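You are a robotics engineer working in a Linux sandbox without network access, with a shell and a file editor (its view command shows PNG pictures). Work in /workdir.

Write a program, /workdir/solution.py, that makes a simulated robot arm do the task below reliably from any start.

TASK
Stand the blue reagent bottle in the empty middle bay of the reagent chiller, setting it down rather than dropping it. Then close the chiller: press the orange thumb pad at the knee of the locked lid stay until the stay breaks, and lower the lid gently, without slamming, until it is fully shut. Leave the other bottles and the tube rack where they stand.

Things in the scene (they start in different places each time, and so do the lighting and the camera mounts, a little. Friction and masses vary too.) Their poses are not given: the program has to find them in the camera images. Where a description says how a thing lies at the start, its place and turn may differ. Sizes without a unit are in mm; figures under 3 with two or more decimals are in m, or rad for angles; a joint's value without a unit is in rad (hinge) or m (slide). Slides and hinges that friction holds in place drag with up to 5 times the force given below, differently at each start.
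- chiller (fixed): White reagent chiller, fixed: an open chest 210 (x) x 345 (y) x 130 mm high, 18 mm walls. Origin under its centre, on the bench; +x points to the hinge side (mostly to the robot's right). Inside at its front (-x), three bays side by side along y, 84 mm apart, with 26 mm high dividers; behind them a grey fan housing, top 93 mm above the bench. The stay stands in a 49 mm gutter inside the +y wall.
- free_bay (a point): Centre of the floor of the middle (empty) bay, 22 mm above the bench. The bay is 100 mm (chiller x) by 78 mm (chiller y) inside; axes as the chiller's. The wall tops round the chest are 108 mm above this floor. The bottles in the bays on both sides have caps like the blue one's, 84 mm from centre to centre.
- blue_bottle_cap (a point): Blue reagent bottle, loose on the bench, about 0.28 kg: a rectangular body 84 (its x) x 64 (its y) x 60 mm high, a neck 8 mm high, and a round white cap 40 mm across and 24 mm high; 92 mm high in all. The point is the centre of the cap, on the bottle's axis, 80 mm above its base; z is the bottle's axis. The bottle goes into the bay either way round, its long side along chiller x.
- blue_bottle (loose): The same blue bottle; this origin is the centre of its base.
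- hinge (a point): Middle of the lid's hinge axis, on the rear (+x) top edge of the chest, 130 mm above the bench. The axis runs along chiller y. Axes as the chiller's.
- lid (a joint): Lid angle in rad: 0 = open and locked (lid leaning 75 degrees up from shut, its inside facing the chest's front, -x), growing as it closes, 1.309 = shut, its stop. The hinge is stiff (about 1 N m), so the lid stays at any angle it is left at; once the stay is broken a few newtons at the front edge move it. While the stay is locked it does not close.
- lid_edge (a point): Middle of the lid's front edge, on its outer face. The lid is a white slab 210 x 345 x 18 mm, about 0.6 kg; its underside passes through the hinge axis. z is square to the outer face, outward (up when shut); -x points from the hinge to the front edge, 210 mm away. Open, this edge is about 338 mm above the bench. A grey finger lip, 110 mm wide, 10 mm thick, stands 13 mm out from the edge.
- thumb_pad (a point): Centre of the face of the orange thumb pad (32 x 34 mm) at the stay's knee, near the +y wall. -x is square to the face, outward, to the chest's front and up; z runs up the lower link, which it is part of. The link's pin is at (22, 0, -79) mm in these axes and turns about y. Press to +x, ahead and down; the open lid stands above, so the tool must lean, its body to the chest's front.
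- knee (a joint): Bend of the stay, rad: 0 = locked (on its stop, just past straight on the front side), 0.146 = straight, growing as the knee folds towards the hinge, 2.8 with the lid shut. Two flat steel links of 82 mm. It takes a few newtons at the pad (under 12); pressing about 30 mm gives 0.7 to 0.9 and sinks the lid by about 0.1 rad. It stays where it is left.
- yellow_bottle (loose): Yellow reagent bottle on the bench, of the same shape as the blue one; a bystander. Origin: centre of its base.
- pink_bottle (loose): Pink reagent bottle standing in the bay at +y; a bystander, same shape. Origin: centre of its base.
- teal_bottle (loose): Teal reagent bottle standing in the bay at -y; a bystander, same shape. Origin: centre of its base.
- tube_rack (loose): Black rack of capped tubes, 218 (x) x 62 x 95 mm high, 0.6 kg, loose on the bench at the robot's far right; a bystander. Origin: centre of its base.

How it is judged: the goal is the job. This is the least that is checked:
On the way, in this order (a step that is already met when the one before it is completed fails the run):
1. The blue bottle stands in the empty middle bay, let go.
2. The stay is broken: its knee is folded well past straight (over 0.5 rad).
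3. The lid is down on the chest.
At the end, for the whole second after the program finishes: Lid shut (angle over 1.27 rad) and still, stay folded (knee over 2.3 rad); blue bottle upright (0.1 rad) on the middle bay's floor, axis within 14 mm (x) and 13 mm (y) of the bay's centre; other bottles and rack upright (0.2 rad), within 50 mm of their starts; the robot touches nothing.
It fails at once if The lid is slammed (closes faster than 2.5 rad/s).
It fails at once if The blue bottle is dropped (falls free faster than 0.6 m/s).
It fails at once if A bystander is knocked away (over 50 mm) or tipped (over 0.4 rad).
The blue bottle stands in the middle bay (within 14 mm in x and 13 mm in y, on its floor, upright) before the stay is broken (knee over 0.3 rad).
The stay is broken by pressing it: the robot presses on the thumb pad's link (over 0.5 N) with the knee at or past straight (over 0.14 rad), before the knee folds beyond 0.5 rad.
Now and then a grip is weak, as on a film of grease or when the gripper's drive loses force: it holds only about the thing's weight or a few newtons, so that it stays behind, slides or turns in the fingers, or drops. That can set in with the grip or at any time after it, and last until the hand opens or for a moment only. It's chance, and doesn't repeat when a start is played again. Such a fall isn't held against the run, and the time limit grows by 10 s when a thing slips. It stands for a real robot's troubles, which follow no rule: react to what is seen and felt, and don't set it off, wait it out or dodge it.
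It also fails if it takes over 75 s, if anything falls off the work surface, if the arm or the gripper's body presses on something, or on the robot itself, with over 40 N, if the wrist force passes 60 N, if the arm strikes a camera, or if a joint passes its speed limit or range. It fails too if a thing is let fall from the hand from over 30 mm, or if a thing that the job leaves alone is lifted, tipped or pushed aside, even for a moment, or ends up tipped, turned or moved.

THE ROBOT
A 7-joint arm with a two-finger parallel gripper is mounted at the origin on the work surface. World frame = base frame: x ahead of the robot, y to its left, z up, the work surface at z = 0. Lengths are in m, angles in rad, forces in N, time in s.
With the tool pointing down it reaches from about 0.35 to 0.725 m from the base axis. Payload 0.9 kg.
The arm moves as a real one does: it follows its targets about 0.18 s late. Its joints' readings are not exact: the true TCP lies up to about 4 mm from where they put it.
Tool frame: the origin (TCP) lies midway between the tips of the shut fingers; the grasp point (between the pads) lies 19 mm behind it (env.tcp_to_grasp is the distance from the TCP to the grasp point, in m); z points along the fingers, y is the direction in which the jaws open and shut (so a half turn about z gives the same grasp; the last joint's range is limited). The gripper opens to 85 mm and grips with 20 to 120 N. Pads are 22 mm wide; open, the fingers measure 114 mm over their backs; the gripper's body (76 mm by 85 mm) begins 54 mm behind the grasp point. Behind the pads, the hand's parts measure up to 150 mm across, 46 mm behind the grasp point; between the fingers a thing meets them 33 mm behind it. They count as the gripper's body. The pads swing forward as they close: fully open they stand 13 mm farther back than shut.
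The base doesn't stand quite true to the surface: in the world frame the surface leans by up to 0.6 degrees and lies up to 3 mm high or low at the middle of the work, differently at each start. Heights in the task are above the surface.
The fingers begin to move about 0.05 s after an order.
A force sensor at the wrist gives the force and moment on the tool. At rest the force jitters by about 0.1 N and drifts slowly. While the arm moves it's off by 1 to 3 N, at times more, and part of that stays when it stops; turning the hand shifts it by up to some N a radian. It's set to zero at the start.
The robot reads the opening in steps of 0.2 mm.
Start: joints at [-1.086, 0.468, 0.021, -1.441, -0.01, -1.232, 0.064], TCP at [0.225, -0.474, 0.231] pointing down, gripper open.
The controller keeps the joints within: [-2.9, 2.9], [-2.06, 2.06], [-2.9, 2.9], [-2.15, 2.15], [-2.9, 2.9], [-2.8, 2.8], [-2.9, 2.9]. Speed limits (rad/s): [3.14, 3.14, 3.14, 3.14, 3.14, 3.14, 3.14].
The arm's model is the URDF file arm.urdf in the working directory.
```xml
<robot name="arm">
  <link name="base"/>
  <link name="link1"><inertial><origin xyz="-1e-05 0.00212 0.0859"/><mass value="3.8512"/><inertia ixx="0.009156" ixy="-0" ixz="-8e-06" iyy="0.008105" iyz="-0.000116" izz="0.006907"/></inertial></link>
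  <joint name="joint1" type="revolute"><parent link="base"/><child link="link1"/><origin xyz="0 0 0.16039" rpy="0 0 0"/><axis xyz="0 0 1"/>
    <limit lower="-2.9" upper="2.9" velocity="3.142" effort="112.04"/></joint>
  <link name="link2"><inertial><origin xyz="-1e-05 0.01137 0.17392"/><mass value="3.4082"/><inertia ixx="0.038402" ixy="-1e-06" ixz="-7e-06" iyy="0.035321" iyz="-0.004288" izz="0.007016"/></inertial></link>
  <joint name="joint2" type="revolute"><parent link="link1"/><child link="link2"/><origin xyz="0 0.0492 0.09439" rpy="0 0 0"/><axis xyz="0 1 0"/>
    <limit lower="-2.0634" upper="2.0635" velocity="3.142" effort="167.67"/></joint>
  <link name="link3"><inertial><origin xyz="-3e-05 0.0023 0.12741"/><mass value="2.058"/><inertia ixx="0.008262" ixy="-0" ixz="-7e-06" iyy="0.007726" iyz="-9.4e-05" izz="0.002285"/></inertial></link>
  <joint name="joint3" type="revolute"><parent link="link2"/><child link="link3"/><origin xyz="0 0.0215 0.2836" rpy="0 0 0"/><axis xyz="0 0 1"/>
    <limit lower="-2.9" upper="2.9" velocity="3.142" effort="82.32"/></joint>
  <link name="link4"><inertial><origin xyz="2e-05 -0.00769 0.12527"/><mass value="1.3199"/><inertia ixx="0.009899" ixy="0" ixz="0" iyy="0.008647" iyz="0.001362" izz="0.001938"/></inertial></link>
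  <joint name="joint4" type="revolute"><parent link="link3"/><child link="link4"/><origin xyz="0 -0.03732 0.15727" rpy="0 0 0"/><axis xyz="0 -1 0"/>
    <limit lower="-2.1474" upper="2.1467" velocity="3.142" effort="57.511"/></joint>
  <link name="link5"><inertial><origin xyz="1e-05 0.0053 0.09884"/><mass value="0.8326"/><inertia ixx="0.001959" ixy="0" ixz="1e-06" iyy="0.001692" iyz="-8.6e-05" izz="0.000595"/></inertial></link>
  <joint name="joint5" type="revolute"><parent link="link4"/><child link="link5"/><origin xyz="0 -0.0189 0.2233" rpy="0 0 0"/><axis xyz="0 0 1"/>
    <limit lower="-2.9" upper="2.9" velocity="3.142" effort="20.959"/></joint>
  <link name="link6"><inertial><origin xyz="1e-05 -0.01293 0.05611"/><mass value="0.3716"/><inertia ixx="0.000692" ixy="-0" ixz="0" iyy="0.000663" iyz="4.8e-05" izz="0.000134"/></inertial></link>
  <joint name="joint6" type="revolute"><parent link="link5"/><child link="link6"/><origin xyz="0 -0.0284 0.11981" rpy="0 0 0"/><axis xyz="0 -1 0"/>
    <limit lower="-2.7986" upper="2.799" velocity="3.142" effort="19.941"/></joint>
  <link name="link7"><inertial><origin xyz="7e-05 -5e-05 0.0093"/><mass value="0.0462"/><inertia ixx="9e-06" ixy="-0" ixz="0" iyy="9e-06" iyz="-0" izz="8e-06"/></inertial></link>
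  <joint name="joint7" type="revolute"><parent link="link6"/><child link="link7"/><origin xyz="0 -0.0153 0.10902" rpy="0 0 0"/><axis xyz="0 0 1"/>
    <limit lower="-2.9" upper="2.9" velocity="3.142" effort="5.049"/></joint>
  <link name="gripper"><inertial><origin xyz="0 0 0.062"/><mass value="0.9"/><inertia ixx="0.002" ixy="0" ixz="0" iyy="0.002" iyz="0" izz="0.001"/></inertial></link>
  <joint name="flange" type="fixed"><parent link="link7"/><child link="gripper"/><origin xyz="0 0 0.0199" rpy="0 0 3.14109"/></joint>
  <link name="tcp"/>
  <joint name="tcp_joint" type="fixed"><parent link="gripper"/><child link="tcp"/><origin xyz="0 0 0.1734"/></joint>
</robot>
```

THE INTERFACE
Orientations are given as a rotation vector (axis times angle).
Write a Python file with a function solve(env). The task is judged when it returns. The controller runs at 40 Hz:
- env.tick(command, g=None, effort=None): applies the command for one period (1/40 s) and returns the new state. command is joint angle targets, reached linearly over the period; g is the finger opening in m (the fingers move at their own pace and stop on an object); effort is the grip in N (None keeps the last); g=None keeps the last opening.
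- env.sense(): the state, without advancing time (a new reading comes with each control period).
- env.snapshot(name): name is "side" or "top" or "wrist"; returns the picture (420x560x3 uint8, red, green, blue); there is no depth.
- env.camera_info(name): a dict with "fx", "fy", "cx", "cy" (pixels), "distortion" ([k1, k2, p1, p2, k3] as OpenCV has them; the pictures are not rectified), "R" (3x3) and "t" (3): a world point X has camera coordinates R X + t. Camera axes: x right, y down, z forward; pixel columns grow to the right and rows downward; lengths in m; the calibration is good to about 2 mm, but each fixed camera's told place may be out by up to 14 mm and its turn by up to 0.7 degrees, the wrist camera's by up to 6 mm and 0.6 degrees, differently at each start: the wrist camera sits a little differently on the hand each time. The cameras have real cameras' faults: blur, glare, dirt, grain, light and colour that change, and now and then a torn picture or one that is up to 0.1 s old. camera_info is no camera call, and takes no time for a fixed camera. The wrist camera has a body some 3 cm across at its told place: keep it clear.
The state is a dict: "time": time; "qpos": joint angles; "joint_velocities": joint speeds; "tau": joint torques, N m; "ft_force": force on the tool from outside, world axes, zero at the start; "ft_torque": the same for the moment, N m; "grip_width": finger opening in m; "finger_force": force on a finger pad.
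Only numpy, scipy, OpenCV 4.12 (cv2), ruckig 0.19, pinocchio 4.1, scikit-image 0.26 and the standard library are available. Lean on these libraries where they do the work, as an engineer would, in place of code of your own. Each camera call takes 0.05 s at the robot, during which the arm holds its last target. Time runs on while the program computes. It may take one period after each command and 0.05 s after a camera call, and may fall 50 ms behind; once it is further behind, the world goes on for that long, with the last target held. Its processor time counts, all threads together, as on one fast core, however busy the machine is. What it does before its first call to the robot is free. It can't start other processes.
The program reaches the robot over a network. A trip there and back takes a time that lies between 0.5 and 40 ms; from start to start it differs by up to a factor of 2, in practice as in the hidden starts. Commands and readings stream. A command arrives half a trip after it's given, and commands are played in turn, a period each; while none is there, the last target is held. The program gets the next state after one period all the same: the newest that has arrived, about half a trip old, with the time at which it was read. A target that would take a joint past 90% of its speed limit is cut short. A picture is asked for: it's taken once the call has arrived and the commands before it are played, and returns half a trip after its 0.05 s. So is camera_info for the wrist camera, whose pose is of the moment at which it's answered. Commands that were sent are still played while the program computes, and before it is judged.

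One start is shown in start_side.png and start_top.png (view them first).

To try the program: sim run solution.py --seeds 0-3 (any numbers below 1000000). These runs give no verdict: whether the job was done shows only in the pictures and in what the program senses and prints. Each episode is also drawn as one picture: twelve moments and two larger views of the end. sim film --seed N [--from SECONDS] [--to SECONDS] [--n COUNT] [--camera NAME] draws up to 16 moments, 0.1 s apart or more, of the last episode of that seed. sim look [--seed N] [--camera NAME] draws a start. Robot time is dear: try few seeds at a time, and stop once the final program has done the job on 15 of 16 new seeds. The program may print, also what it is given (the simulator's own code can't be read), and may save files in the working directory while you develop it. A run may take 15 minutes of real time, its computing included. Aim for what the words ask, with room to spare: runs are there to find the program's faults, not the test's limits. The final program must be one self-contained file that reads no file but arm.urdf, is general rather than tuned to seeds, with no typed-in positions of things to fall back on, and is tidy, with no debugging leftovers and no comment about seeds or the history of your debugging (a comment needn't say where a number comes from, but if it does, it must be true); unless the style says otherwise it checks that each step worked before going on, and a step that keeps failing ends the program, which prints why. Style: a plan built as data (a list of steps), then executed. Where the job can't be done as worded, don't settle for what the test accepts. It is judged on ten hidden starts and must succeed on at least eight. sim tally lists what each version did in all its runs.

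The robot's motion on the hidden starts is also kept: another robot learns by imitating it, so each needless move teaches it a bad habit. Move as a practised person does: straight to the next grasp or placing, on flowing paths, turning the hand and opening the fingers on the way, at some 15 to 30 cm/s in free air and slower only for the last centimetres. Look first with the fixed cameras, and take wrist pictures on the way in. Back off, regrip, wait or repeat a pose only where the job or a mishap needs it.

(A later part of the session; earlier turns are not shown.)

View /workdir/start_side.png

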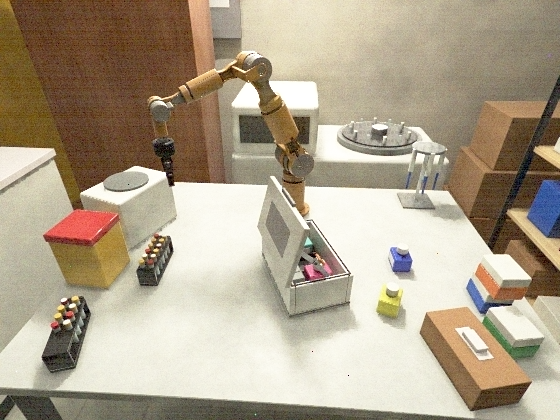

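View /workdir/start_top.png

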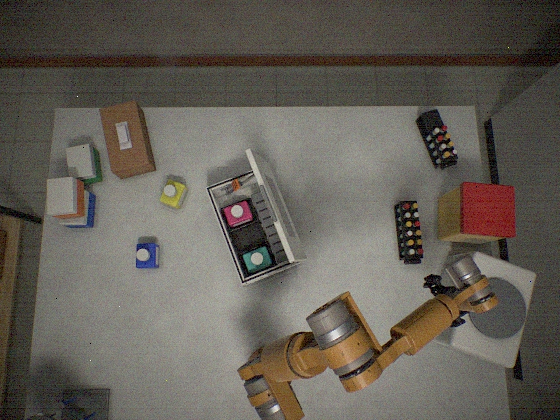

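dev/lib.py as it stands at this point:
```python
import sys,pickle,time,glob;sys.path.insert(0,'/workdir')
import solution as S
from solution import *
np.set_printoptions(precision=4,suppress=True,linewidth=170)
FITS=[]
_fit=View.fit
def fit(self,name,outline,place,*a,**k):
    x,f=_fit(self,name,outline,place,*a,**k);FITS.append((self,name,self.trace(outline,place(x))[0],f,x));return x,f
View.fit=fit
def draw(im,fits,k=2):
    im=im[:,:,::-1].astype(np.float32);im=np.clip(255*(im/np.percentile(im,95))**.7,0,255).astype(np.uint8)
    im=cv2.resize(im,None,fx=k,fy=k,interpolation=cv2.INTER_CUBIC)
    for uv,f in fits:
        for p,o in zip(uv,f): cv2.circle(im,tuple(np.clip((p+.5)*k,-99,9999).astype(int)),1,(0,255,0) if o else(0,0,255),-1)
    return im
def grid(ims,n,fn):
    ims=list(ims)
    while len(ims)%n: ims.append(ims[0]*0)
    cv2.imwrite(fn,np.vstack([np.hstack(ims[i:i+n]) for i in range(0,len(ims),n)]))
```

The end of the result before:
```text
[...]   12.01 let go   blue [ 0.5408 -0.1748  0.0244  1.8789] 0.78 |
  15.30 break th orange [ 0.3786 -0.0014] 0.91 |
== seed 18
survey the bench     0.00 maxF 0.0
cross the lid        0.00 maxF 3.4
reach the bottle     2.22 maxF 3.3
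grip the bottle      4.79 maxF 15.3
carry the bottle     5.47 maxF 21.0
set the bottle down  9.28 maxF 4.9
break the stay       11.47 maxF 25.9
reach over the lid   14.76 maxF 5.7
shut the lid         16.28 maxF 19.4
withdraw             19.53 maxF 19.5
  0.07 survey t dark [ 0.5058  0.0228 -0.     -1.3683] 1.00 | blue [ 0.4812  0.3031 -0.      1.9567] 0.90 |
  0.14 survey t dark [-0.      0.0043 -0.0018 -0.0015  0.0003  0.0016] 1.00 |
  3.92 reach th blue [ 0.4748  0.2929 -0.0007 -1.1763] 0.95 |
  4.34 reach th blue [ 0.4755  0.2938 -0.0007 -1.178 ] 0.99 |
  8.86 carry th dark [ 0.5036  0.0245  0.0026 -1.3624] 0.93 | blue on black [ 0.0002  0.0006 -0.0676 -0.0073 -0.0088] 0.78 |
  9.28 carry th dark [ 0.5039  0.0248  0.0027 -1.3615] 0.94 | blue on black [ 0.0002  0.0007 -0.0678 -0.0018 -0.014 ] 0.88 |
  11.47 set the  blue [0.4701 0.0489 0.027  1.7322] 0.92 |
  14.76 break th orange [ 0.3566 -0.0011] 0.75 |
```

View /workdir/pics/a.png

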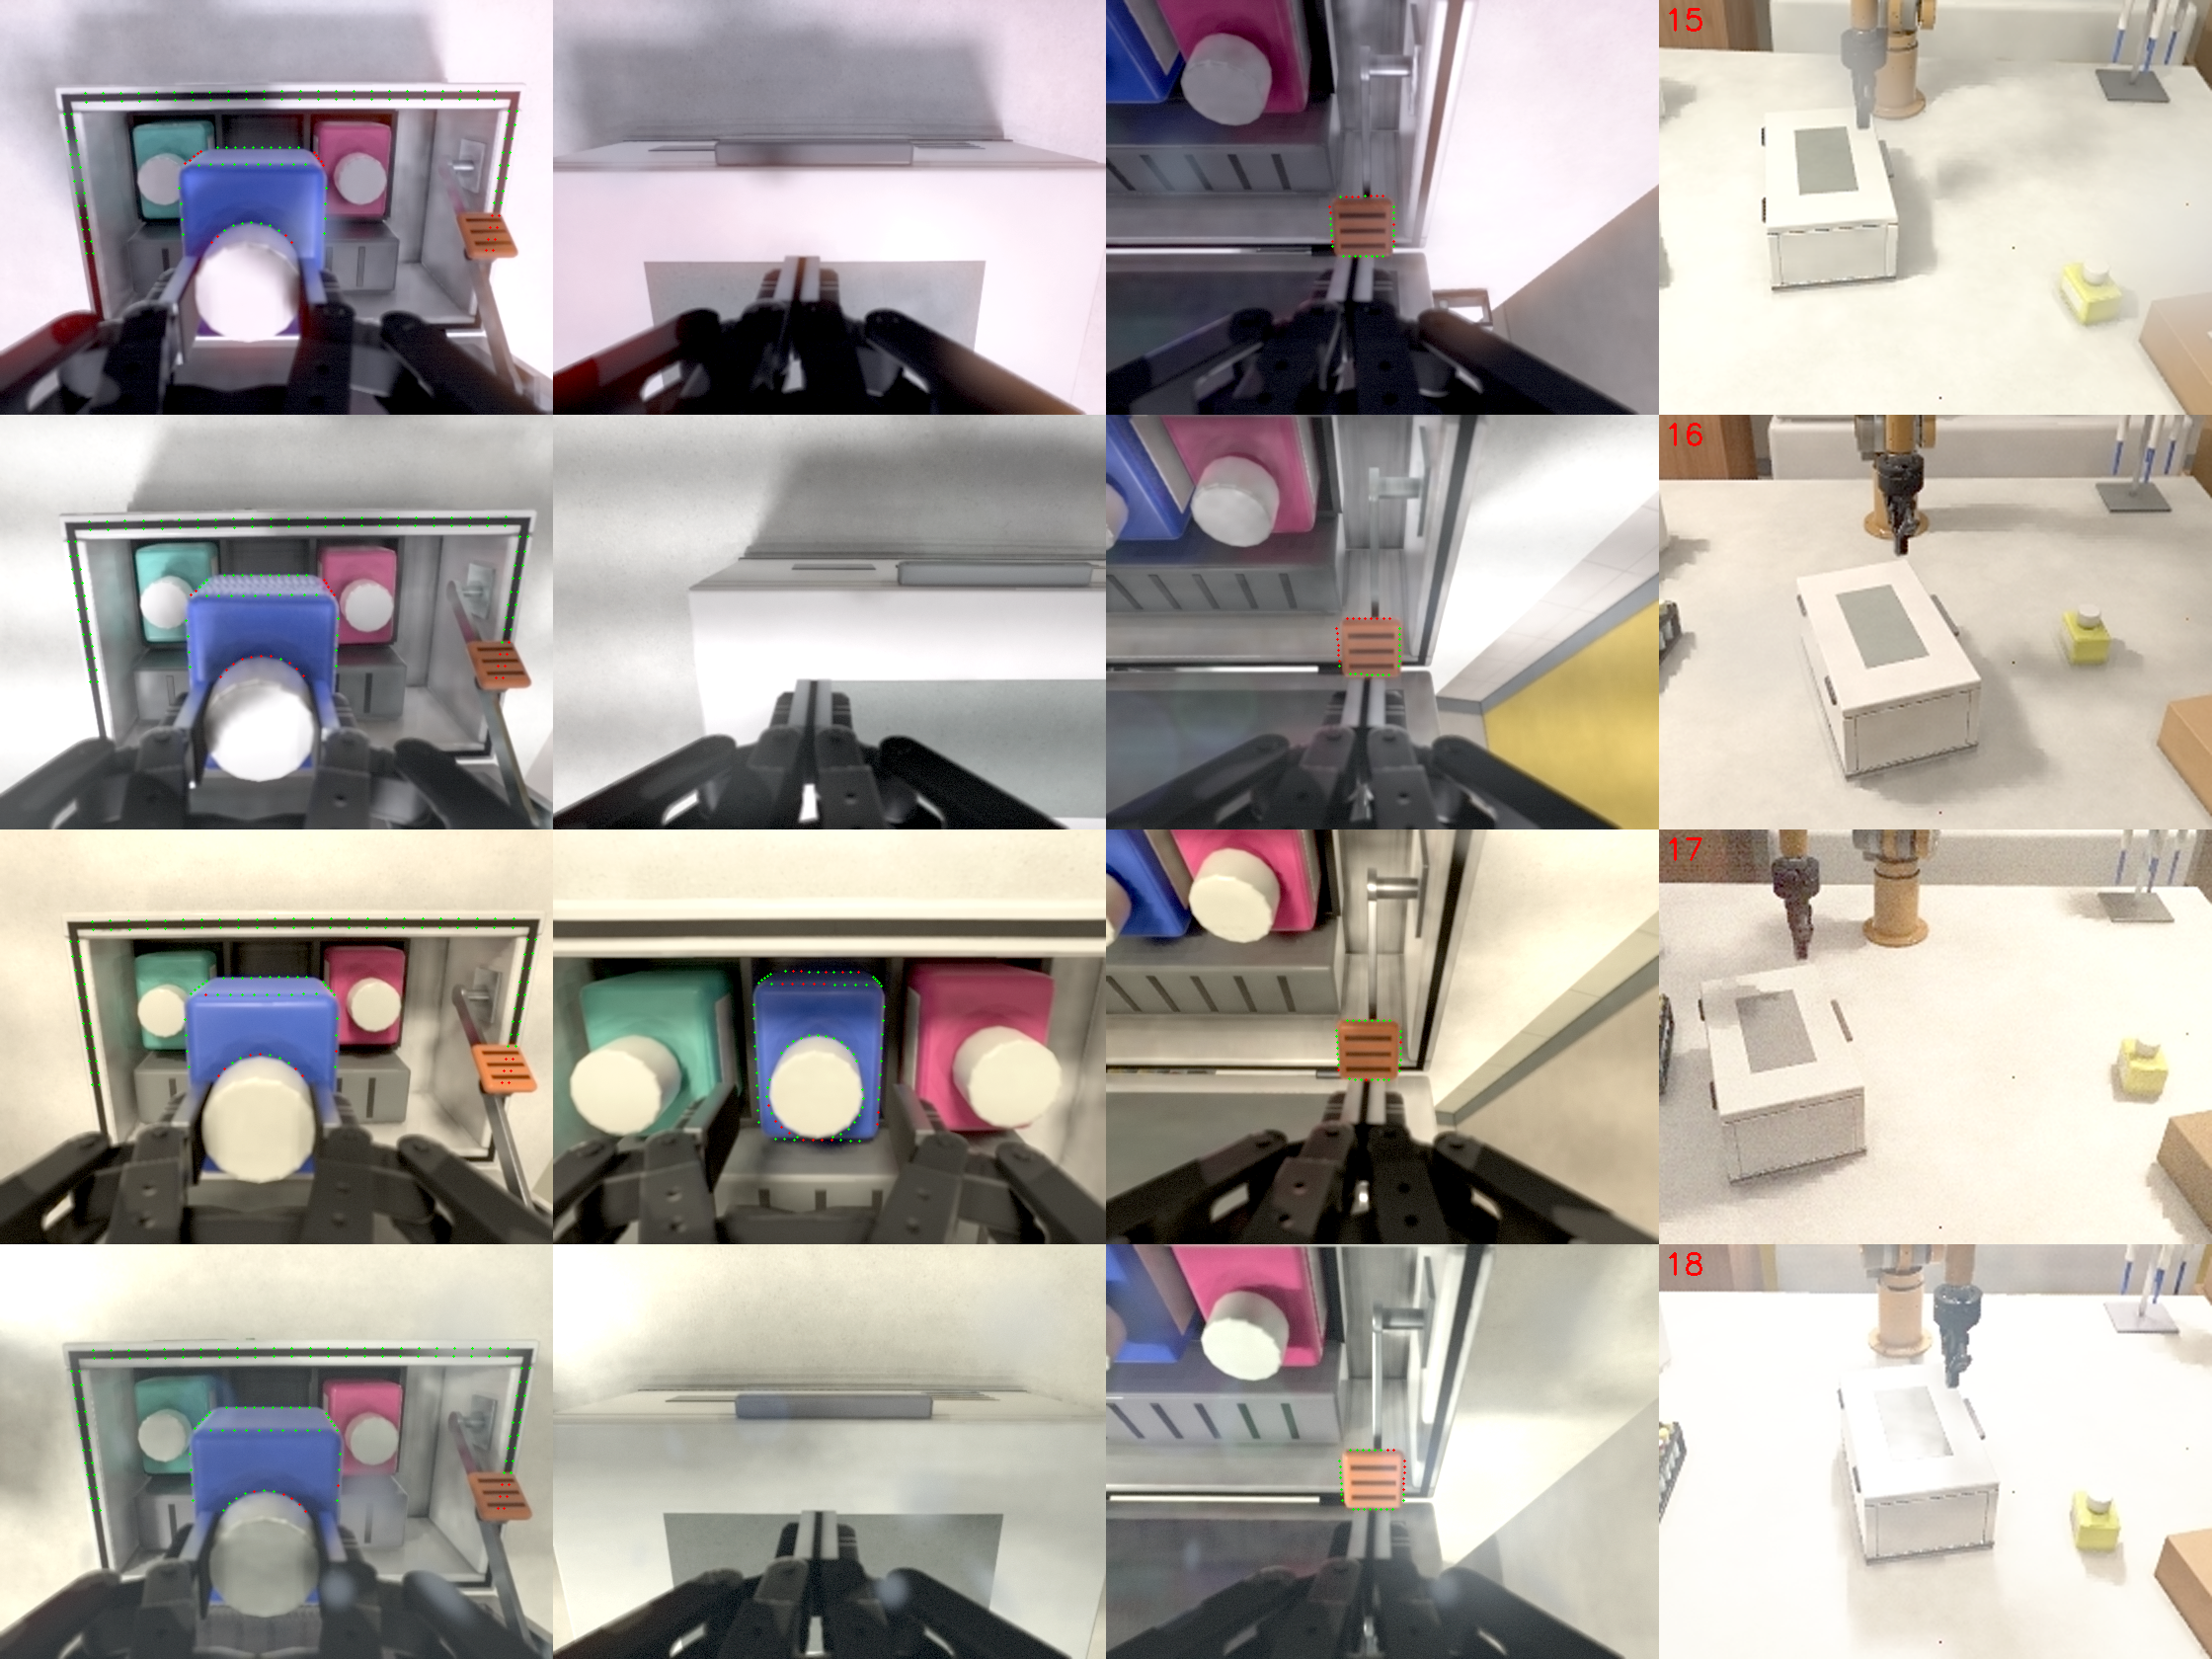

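```bash
cd /workdir; mkdir -p data/looks; for s in $(seq 500 559); do f=$(sim look --seed $s --camera top | awk '{print $2}'); mv $f data/looks/t$s.png; done
cat > dev/t5.py <<'E'
from lib import *
d=pickle.load(open('data/p00.pkl','rb'));ims=[];R=[]
for f in sorted(glob.glob('data/looks/t*.png')):
    im=cv2.imread(f)[:,:,::-1].copy();FITS.clear();v=View(im,d['top_info'],camera_pose(d['top_info']));c=find_chiller(v);b=find_bottle(v)
    sh=[round(x[3].mean(),2).item() for x in FITS]
    if c is None or b is None or min(sh)<.8: print(f,im.shape,c,b,sh)
    else: R.append(np.r_[c,b])
    ims.append(draw(im,[x[2:4] for x in FITS],1)[110:330,110:380])
print(np.min(R,0),np.max(R,0))
grid(ims,8,'pics/a.png')
E
python dev/t5.py
```

View /workdir/pics/a.png

```bash
cd /workdir; sed -n '290,$p' solution.py; awk 'length>110' solution.py
```

```text
data/looks/t529.png (420, 560, 3) [ 0.5741 -0.038  -0.     -1.3515] [ 0.4734  0.4007 -0.      2.78  ] [0.99, 0.26, 0.09, 0.83]
[ 0.4274 -0.2578 -0.     -1.4326  0.2816  0.1532 -0.     -0.1135] [ 0.5928  0.0661  0.     -0.9681  0.6761  0.4536  0.      2.9886]
```

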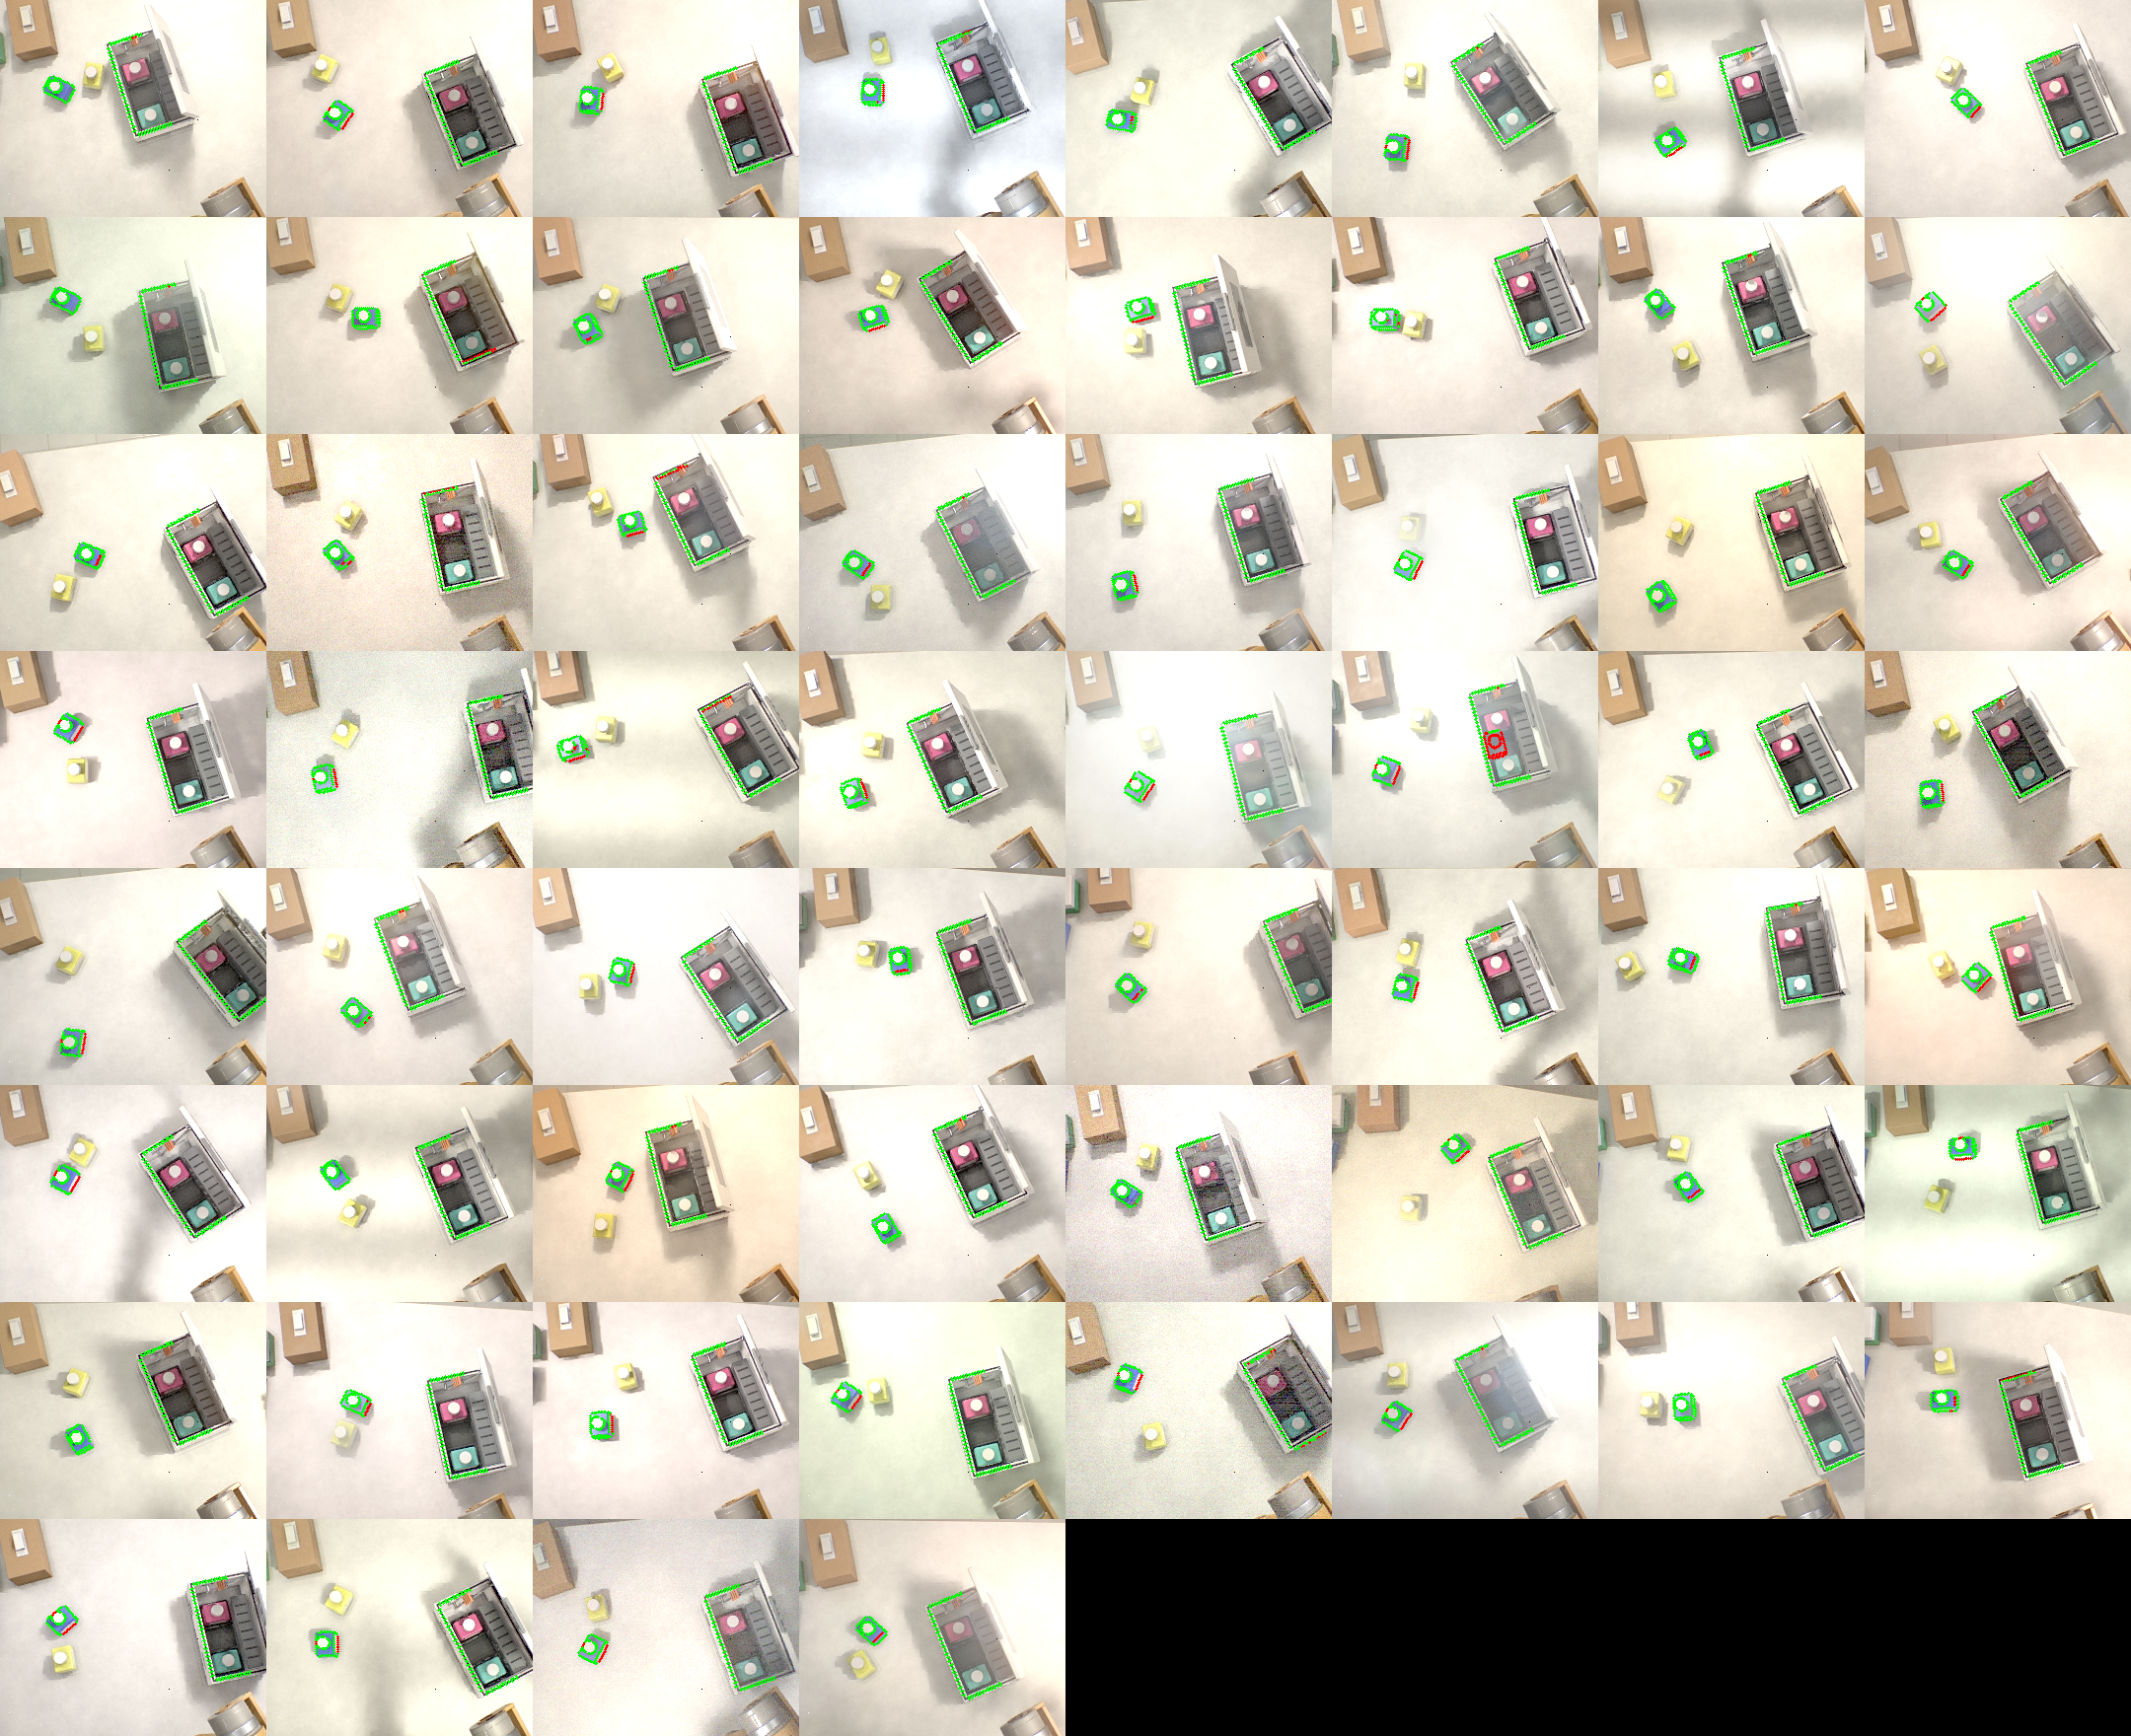

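```text
    """Pose of the upright blue bottle near a guess, or None if too small a share of it is seen."""
    def outline_at(pose):
        return bottle_outline(view.eye(frame(pose)))

    for shade in ("blue", "blue on black"):
        pose = view.best_of(shade, outline_at, [guess + (0, 0, 0, turn) for turn in turns], span)
        pose, found = view.fit(shade, outline_at(pose), frame, pose, (0.01, 0.01, height_sigma, 0.2), (6, 4, 3))
        if found.mean() > share:
            return pose
    return None


def fit_held(view, last):
    """Pose of the held bottle's base, which may have slid or swung; the last one if it is unclear."""
    def front_half(pose):
        outline = bottle_outline(view.eye(frame(pose)))
        return outline[outline[:, 0, 0] > 0.008]

    def place(x):
        return frame(x) @ transform((0, x[4], 0))

    poses = [np.array([0, 0, -GRIP_HEIGHT - slide, 0]) for slide in (0, 0.006, 0.012, 0.018)]
    pose = view.best_of("blue on black", front_half, poses, 0.010, 0.002)
    x, found = view.fit("blue on black", front_half(pose), place, np.append(pose, 0),
                        (0.005, 0.005, 0.004, 0.1, 0.02), (8, 5, 3))
    return x[:4] if found.mean() > 0.5 else last


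def find_bottle(view):
    """Pose of the blue bottle standing on the bench anywhere in the picture, or None."""
    for point in view.blobs("blue", 0.8 * BODY[2]):
        pose = fit_bottle(view, np.r_[point[:2], 0, 0], 0.018, np.arange(12) * np.pi / 12, 1e-4)
        if pose is not None:
            return pose
    return None


def fit_chiller(view, guess, span, turns=(0,), height_sigma=0.01, reaches=(5, 3, 2)):
    """Pose of the chiller near a guess, or None unless its front and both sides are seen."""
    pose = view.best_of("dark", lambda _: SEAL[::2], [guess + (0, 0, 0, turn) for turn in turns], span)
    pose, found = view.fit("dark", SEAL, frame, pose, (0.01, 0.01, height_sigma, 0.05), reaches)
    y = SEAL[:, 0, 1]
    walls = (np.abs(y) < 0.156, y > 0.156, y < -0.156)
    return pose if all(found[wall].mean() > 0.3 for wall in walls) else None


def find_chiller(view):
    """Pose of the chiller, starting from the pink and teal bottles in it, or None."""
    height = BAY[2] + BODY[2]
    for pink in view.blobs("pink", height):
        for teal in view.blobs("teal", height):
            across = pink - teal
            if abs(np.linalg.norm(across) - 2 * BAY_PITCH) < 0.035:
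                yaw = np.arctan2(-across[0], across[1])
                origin = apply(frame(np.append((pink + teal) / 2, yaw)), -BAY)
                pose = fit_chiller(view, np.r_[origin[:2], 0, yaw], 0.021, np.linspace(-0.18, 0.18, 13),
                                   1e-4, (2, 2, 2))
                if pose is not None:
                    return pose
    return None


def fit_stay(view, chiller):
    """How far the stay's lower link is turned from locked, or None if the pad is not seen."""
    def place(x):
        return frame(chiller) @ transform(shift=(0, x[1], 0)) @ pad_frame(x[0])

    turn = max(np.arange(-0.08, 0.8, 0.04), key=lambda a: view.search("orange", PAD, place((a, 0)), 0.003)[0])
    x, found = view.fit("orange", PAD, place, (turn, 0), (0.1, 0.005), (8, 5, 3))
    return x[0] if found.mean() > 0.35 else None


# ---------------------------------------------------------------- motion

class Arm:
    """Runs the hand along straight legs, whose corners and ends a short filter rounds off."""

    WINDOW = np.hanning(22)[1:-1] / np.hanning(22).sum()

    def __init__(self):
        self.model = pin.buildModelFromUrdf("arm.urdf")
        self.data = self.model.createData()
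        self.tcp = self.model.getFrameId("tcp")

    def connect(self, env):
        self.env = env
        self.states = deque([env.sense()], maxlen=40)
        self.q = np.array(self.state["qpos"])
        T = self.forward(self.q)
        self.goal = np.r_[T[:3, 3], np.arctan2(T[1, 0], T[0, 0]), 0]
        self.recent = deque([self.goal] * len(self.WINDOW), maxlen=len(self.WINDOW))
        self.opening = OPEN
        self.carrying = False

    @property
    def state(self):
        return self.states[-1]

    @property
    def position(self):
        return self.forward(self.state["qpos"])[:3, 3]

    def force(self, count=2):
        return np.mean([state["ft_force"] for state in list(self.states)[-count:]], 0)

    def forward(self, q):
        pin.framesForwardKinematics(self.model, self.data, np.asarray(q))
        return self.data.oMf[self.tcp].homogeneous

    def inverse(self, pose):
        """Joint angles for a hand pose next to the last one; the elbow drifts to upright."""
        target, q = hand_frame(pose), self.q.copy()
        drift = np.zeros(7)
        drift[2] = -0.01 * q[2] * min(1.0, np.abs(pose - self.recent[0]).max() / 0.02)
        for _ in range(3):
            T = self.forward(q)
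            error = np.r_[target[:3, 3] - T[:3, 3], pin.log3(target[:3, :3] @ T[:3, :3].T)]
            J = pin.computeFrameJacobian(self.model, self.data, q, self.tcp, pin.LOCAL_WORLD_ALIGNED)
            q += drift + J.T @ np.linalg.solve(J @ J.T + 1e-4 * np.eye(6), error - J @ drift)
            drift[2] = 0
        q = np.clip(q, self.model.lowerPositionLimit + 0.04, self.model.upperPositionLimit - 0.04)
        return self.q + np.clip(q - self.q, -2.3 * PERIOD, 2.3 * PERIOD)

    def tick(self, limit=BUMP_FORCE):
        self.recent.append(self.goal)
        self.q = self.inverse(self.WINDOW @ np.array(self.recent))
        self.states.append(self.env.tick(self.q, self.opening, GRIP_FORCE))
        if np.linalg.norm(self.force()) > limit:
            self.halt()
            raise Mishap("the hand met more force than it should")
        if self.carrying and self.state["grip_width"] < 2 * CAP_RADIUS - 0.006:
            self.carrying, self.opening = False, CLEAR_OF_CAP
            if self.goal[2] < self.position[2]:     # do not come down on the fallen bottle
                self.halt(lift=0.02)
            raise Mishap("the bottle slipped out of the fingers")

    def move(self, goal, speed, until=None, limit=BUMP_FORCE):
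        """Run a leg, without stopping at its end. Halts and returns True once until() holds."""
        start, change = self.goal, np.asarray(goal) - self.goal
        duration = max(np.linalg.norm(change[:3]) / speed, np.abs(change[3:]).max() / TURN)
        count = max(1, round(duration / PERIOD))
        for i in range(1, count + 1):
            self.goal = start + change * i / count
            self.tick(limit)
            if until and until():
                self.halt()
                return True
        return False

    def feel(self, goal, speed, level, limit=PUSH_FORCE):
        """Run a leg down until the upward force stays above a level; returns whether it did."""
        while self.move(goal, speed, lambda: self.force()[2] > level, limit):
            self.wait(2 * PERIOD, limit=limit)
            if self.force()[2] > level - 2:
                return True
        return False

    def rise(self, height, speed=FAST, limit=BUMP_FORCE):
        self.move(np.r_[self.goal[:2], max(height, self.goal[2]), self.goal[3:]], speed, limit=limit)

    def wait(self, seconds, until=None, limit=BUMP_FORCE):
        for _ in range(round(seconds / PERIOD)):
            self.tick(limit)
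            if until and until():
                return True
        return False

    def halt(self, lift=0.0):
        """Stop where the hand is now, dropping the way that it lags behind its targets."""
        self.goal = np.r_[self.position + (0, 0, lift), (self.WINDOW @ np.array(self.recent))[3:]]
        self.recent.extend([self.goal] * len(self.WINDOW))

    def picture(self):
        """A wrist picture and the hand's pose when it was taken."""
        image = self.env.snapshot("wrist")
        self.states.append(self.env.sense())
        times = [state["time"] for state in self.states]
        joints = np.array([state["qpos"] for state in self.states])
        return image, self.forward([np.interp(times[-1] - EXPOSURE_AGE, times, q) for q in joints.T])


def camera_pose(info):
    T = np.eye(4)
    T[:3, :3], T[:3, 3] = info["R"], info["t"]
    return np.linalg.inv(T)


# ---------------------------------------------------------------- the steps

class Job:
    """What is known about the scene, and the steps that act on it."""

    def __init__(self, env):
        self.env, self.arm = env, Arm()
        self.arm.connect(env)
        self.chiller = self.bottle = None
        self.held = None          # the bottle's pose relative to the upright hand
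        self.lens = env.camera_info("wrist")
        self.mount = np.linalg.inv(self.arm.forward(self.arm.state["qpos"])) @ camera_pose(self.lens)
        self.chiller_is_rough = True
        self.lid_opening, self.push_y = LID_OPEN, 0.0

    def fixed_view(self, name):
        info = self.env.camera_info(name)
        return View(self.env.snapshot(name), info, camera_pose(info))

    def look(self, measure, what=None, tries=3):
        """Take wrist pictures until measure(view) gives a result; fail if `what` is named."""
        for _ in range(tries):
            image, hand = self.arm.picture()
            result = measure(View(image, self.lens, hand @ self.mount))
            if result is not None:
                return result
            self.arm.wait(0.1)
        if what:
            raise Mishap(f"the wrist camera does not see {what}")
        return None

    def at_chiller(self, point, lean=0.0):
        """Hand pose at a point of the chiller's frame, with the camera to the chest's front."""
        return np.r_[apply(frame(self.chiller), point), wrap(self.chiller[3] + np.pi), lean]

    def in_chiller(self, point):
        return apply(np.linalg.inv(frame(self.chiller)), point)

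    def in_bay(self, bottle):
        return (np.abs(self.in_chiller(bottle[:3]) - BAY) < (0.012, 0.011, 0.025)).all()

    def at_bottle(self, height):
        """Hand pose over the bottle, with the jaws across its short side."""
        return np.r_[self.bottle[:3] + (0, 0, height), self.bottle[3], 0]

    def aim_at(self, bottle):
        """Of the two ways round to take the bottle, choose the one with less turning."""
        bearing = np.arctan2(bottle[1], bottle[0])
        handy = np.clip((self.arm.goal[3] + wrap(self.chiller[3] + np.pi)) / 2, bearing - 1.0, bearing + 1.0)
        self.bottle = np.r_[bottle[:3], handy + wrap(bottle[3] - handy, np.pi)]

    def at_bay(self, height):
        """Hand pose that holds the bottle's base at a height over the bay's floor."""
        pose = self.at_chiller(BAY + (0, 0, height))
        pose[3] -= self.held[3]
        pose[:3] = apply(frame(pose), -self.held[:3])
        return pose

    def survey(self):
        view = self.fixed_view("top")
        self.chiller, bottle = find_chiller(view), find_bottle(view)
        if self.chiller is None or bottle is None:
            raise Mishap("the top camera does not show both the chiller and the blue bottle")
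        self.aim_at(bottle)
        fingers = View(self.env.snapshot("wrist"), self.lens, self.mount)
        self.mount = fit_mount(fingers, self.arm.state["grip_width"])

    def cross_lid(self):
        """Head for the bottle, high enough to pass over the open lid."""
        start, end = self.arm.goal, self.at_bottle(0.21)
        x0, x1 = self.in_chiller(start[:3])[0], self.in_chiller(end[:3])[0]
        for side in (0.07, -0.07):
            via = start + (end - start) * np.clip((LID_TOP[0] + side - x0) / (x1 - x0), 0, 1)
            via[2] = LID_TOP[2] + 0.04
            self.arm.move(via, FAST)

    def reach_bottle(self):
        """Come down over the cap, correcting the aim with two pictures on the way."""
        arm, heights = self.arm, []
        arm.opening = OPEN
        arm.move(self.at_bottle(0.22), FAST)
        for height, span in ((0.165, 0.036), (0.115, 0.015)):
            arm.move(self.at_bottle(height), NEAR)
            seen = self.look(lambda view: fit_bottle(view, self.bottle, span, share=0.68),
                             "the blue bottle standing")
            heights.append(seen[2])
            if self.chiller_is_rough:     # the top camera is out by much the same for both
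                self.chiller[:2] += seen[:2] - self.bottle[:2]
            self.bottle = np.r_[seen[:2], max(heights), seen[3]]   # a late picture reads too low
        arm.opening = CLEAR_OF_CAP
        arm.move(self.at_bottle(GRIP_HEIGHT + 0.012), NEAR)
        arm.move(self.at_bottle(GRIP_HEIGHT), CAREFUL)

    def grip_bottle(self):
        arm = self.arm
        arm.wait(1.0, lambda: np.linalg.norm(arm.position - arm.goal[:3]) < 0.003)
        arm.opening = 0.0
        firm = arm.wait(0.8, lambda: arm.state["finger_force"] > 15, PUSH_FORCE)
        if not firm or abs(arm.state["grip_width"] - 2 * CAP_RADIUS) > 0.005:
            raise Mishap("the fingers did not close firmly on the cap")
        arm.carrying = True
        self.held = np.array([0, 0, -GRIP_HEIGHT, 0.0])

    def carry_bottle(self):
        """Lift the bottle clear, bring it over the bay, and line it up on the way down."""
        def measure(view):
            chiller = fit_chiller(view, self.chiller, span, (-0.03, 0, 0.03))
            view.pose = np.linalg.inv(UPRIGHT) @ self.mount
            self.held = fit_held(view, self.held)
            return chiller

        arm, heights = self.arm, []
        arm.rise(WALL_TOP + GRIP_HEIGHT + 0.035, limit=PUSH_FORCE)
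        arm.move(self.at_bay(0.22), FAST)
        for height, span in ((0.170, 0.024), (0.125, 0.015)):
            arm.move(self.at_bay(height), 0.8 * NEAR)
            seen = self.look(measure, "the chiller")
            heights.append(seen[2])
            self.chiller, self.chiller_is_rough = np.r_[seen[:2], max(heights), seen[3]], False

    def set_bottle_down(self):
        """Lower the bottle until the bay's floor is felt."""
        arm = self.arm
        free = arm.force(12)[2]
        arm.move(self.at_bay(0.105), NEAR)
        touched = (arm.feel(self.at_bay(0.036), NEAR, free + 12)
                   or arm.feel(self.at_bay(0.006), CAREFUL, free + 8)
                   or arm.feel(self.at_bay(-0.022), TOUCH, free + 6))
        gap = arm.position[2] - self.at_bay(0)[2]
        if not touched or gap > 0.010:
            raise Mishap(f"the bottle did not meet the bay's floor ({gap * 1000:.0f} mm off)")

    def let_go(self):
        """Open the fingers, draw up, and see that the bottle stands in the bay."""
        arm = self.arm
        arm.carrying, arm.opening = False, CLEAR_OF_CAP
        if not arm.wait(1.0, lambda: arm.state["grip_width"] > 2 * CAP_RADIUS + 0.008):
            raise Mishap("the fingers did not open")
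        self.bottle = self.at_chiller(BAY)[:4]
        arm.rise(0.20, 0.2)
        self.bottle = self.look(lambda view: fit_bottle(view, self.bottle, 0.012), "the bottle in its bay")
        if not self.in_bay(self.bottle):
            raise Mishap("the bottle stands off the bay's centre")

    def at_pad(self, turn, back=0.0):
        return self.at_chiller(apply(pad_frame(turn), (-back, 0, -0.002)), PRESS_LEAN)

    def break_stay(self):
        """Press the pad along its arc with the shut fingers, and see that it stays back."""
        def felt_turn():
            x, _, z = self.in_chiller(arm.position) - STAY_PIN
            return np.arctan2(x, z) - STAY_SLANT - np.arctan2(PAD_FROM_PIN[0], PAD_FROM_PIN[2])

        def pressed():
            return felt_turn() > PRESS_TURN or np.linalg.norm(arm.force()) > PUSH_FORCE - 8

        arm = self.arm
        arm.opening = 0.0
        arm.move(self.at_pad(0, 0.065), FAST)
        arm.move(self.at_pad(0, 0.012), NEAR)
        free = arm.force(6)
        for turn in np.arange(0, PRESS_TURN + 0.45, 0.1):
            if arm.move(self.at_pad(turn), CAREFUL if turn < PRESS_TURN else CAREFUL / 2, pressed, PUSH_FORCE):
                break
        turn, resisted = felt_turn(), np.linalg.norm(arm.force() - free) > 3
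        arm.move(self.at_pad(turn, 0.07), NEAR, limit=np.inf)
        arm.move(self.at_chiller((-0.035, STAY_PIN[1] - 0.02, 0.25), PRESS_LEAN - 0.1), NEAR)
        seen = self.look(lambda view: fit_stay(view, self.chiller), tries=2)
        if turn < BROKEN_TURN or not (resisted if seen is None else seen > BROKEN_TURN / 2):
            raise Mishap("the stay is not broken")

    def at_lid(self, opening, clearance=0.0):
        """Upright hand pose whose leading fingertip edge is on the lid's outer face."""
        point = apply(lid_frame(opening), (-PUSH_RADIUS, self.push_y, LID_THICKNESS + clearance))
        return self.at_chiller(point + (TIP_HALF_WIDTH, 0, 0))

    def reach_over_lid(self):
        arm = self.arm
        # Push in the middle, or nearer the base if the middle is too long a stretch.
        self.push_y = y = -np.clip(np.hypot(*self.at_lid(LID_OPEN)[:2]) - 0.52, 0, 0.10)
        arm.move(self.at_chiller((-0.02, y + 0.03, LID_TOP[2] + 0.02), 0.1), FAST)
        arm.move(self.at_chiller((LID_TOP[0] + 0.015, y, LID_TOP[2] + 0.035)), 0.2)
        arm.move(self.at_lid(LID_OPEN, 0.02), NEAR)

    def shut_lid(self):
        """Draw the lid down along its arc until its stop is felt."""
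        arm = self.arm
        for opening in np.arange(0.15, self.lid_opening - 0.04, 0.08)[::-1]:
            arm.move(self.at_lid(opening), 0.09 if opening > self.lid_opening - 0.3 else NEAR, limit=PUSH_FORCE)
        arm.move(self.at_lid(0.04), CAREFUL, limit=PUSH_FORCE)
        touched = arm.feel(self.at_lid(0.0, -0.022), TOUCH, arm.force(6)[2] + 7)
        gap = arm.position[2] - self.at_lid(0.0)[2]
        if not touched or gap > 0.006:
            raise Mishap(f"the lid did not meet its stop ({gap * 1000:.0f} mm off)")

    def withdraw(self):
        self.arm.rise(self.arm.goal[2] + 0.06, NEAR, PUSH_FORCE)
        self.arm.wait(0.7)

    # Each remedy puts the hand in a safe place and names the step to go on from.

    def look_again(self):
        self.arm.wait(0.2)
        return "survey the bench"

    def regain_bottle(self):
        """Go on with the bottle if it is still in the hand; otherwise find where it went."""
        arm = self.arm
        if arm.carrying:
            arm.wait(0.1, limit=np.inf)
            return "carry the bottle"
        arm.opening = CLEAR_OF_CAP
        arm.wait(0.2, limit=np.inf)
        arm.rise(0.24, limit=PUSH_FORCE)
        arm.wait(0.5)
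        in_bay = self.at_chiller(BAY)[:4]
        bottle = self.look(lambda view: fit_bottle(view, in_bay, 0.021), tries=1)
        if bottle is not None and self.in_bay(bottle):
            return "break the stay"
        if bottle is None:
            bottle = self.look(find_bottle, tries=2)
        for camera in ("top", "side"):
            if bottle is None:
                bottle = find_bottle(self.fixed_view(camera))
        if bottle is None:
            raise Mishap("the blue bottle is not seen standing anywhere")
        self.chiller_is_rough = False
        self.aim_at(bottle)
        return "reach the bottle"

    def back_off_stay(self):
        self.arm.wait(0.1, limit=np.inf)
        return "break the stay"

    def back_off_lid(self):
        x, _, z = self.in_chiller(self.arm.position) - HINGE - (TIP_HALF_WIDTH, 0, 0)
        self.lid_opening = max(np.arctan2(z, -x) - LID_THICKNESS / PUSH_RADIUS, 0.0)
        self.arm.move(self.at_lid(self.lid_opening, 0.02), CAREFUL, limit=np.inf)
        self.arm.wait(0.4, limit=np.inf)
        return "shut the lid"


Step = namedtuple("Step", "name action remedy")

PLAN = [
    Step("survey the bench", Job.survey, Job.look_again),
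    Step("cross the lid", Job.cross_lid, None),
    Step("reach the bottle", Job.reach_bottle, Job.regain_bottle),
    Step("grip the bottle", Job.grip_bottle, Job.regain_bottle),
    Step("carry the bottle", Job.carry_bottle, Job.regain_bottle),
    Step("set the bottle down", Job.set_bottle_down, Job.regain_bottle),
    Step("let go", Job.let_go, Job.regain_bottle),
    Step("break the stay", Job.break_stay, Job.back_off_stay),
    Step("reach over the lid", Job.reach_over_lid, None),
    Step("shut the lid", Job.shut_lid, Job.back_off_lid),
    Step("withdraw", Job.withdraw, None),
]


def solve(env):
    cv2.setNumThreads(1)
    job = Job(env)
    names = [step.name for step in PLAN]
    failures = dict.fromkeys(names, 0)
    index = 0
    while index < len(PLAN):
        step = PLAN[index]
        try:
            step.action(job)
            index += 1
        except Mishap as mishap:
            print(f"{job.arm.state['time']:.1f} s, {step.name}: {mishap}")
            failures[step.name] += 1
            try:
                if step.remedy is None or failures[step.name] >= TRIES:
                    raise Mishap("this step keeps failing")
                index = names.index(step.remedy(job))
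            except Mishap as reason:
                print(f"Giving up at '{step.name}': {reason}")
                return
    print(f"Done in {job.arm.state['time']:.1f} s: the bottle is in its bay and the lid is shut.")
        pose, found = view.fit(shade, outline_at(pose), frame, pose, (0.01, 0.01, height_sigma, 0.2), (6, 4, 3))
            if arm.move(self.at_pad(turn), CAREFUL if turn < PRESS_TURN else CAREFUL / 2, pressed, PUSH_FORCE):
            arm.move(self.at_lid(opening), 0.09 if opening > self.lid_opening - 0.3 else NEAR, limit=PUSH_FORCE)
```

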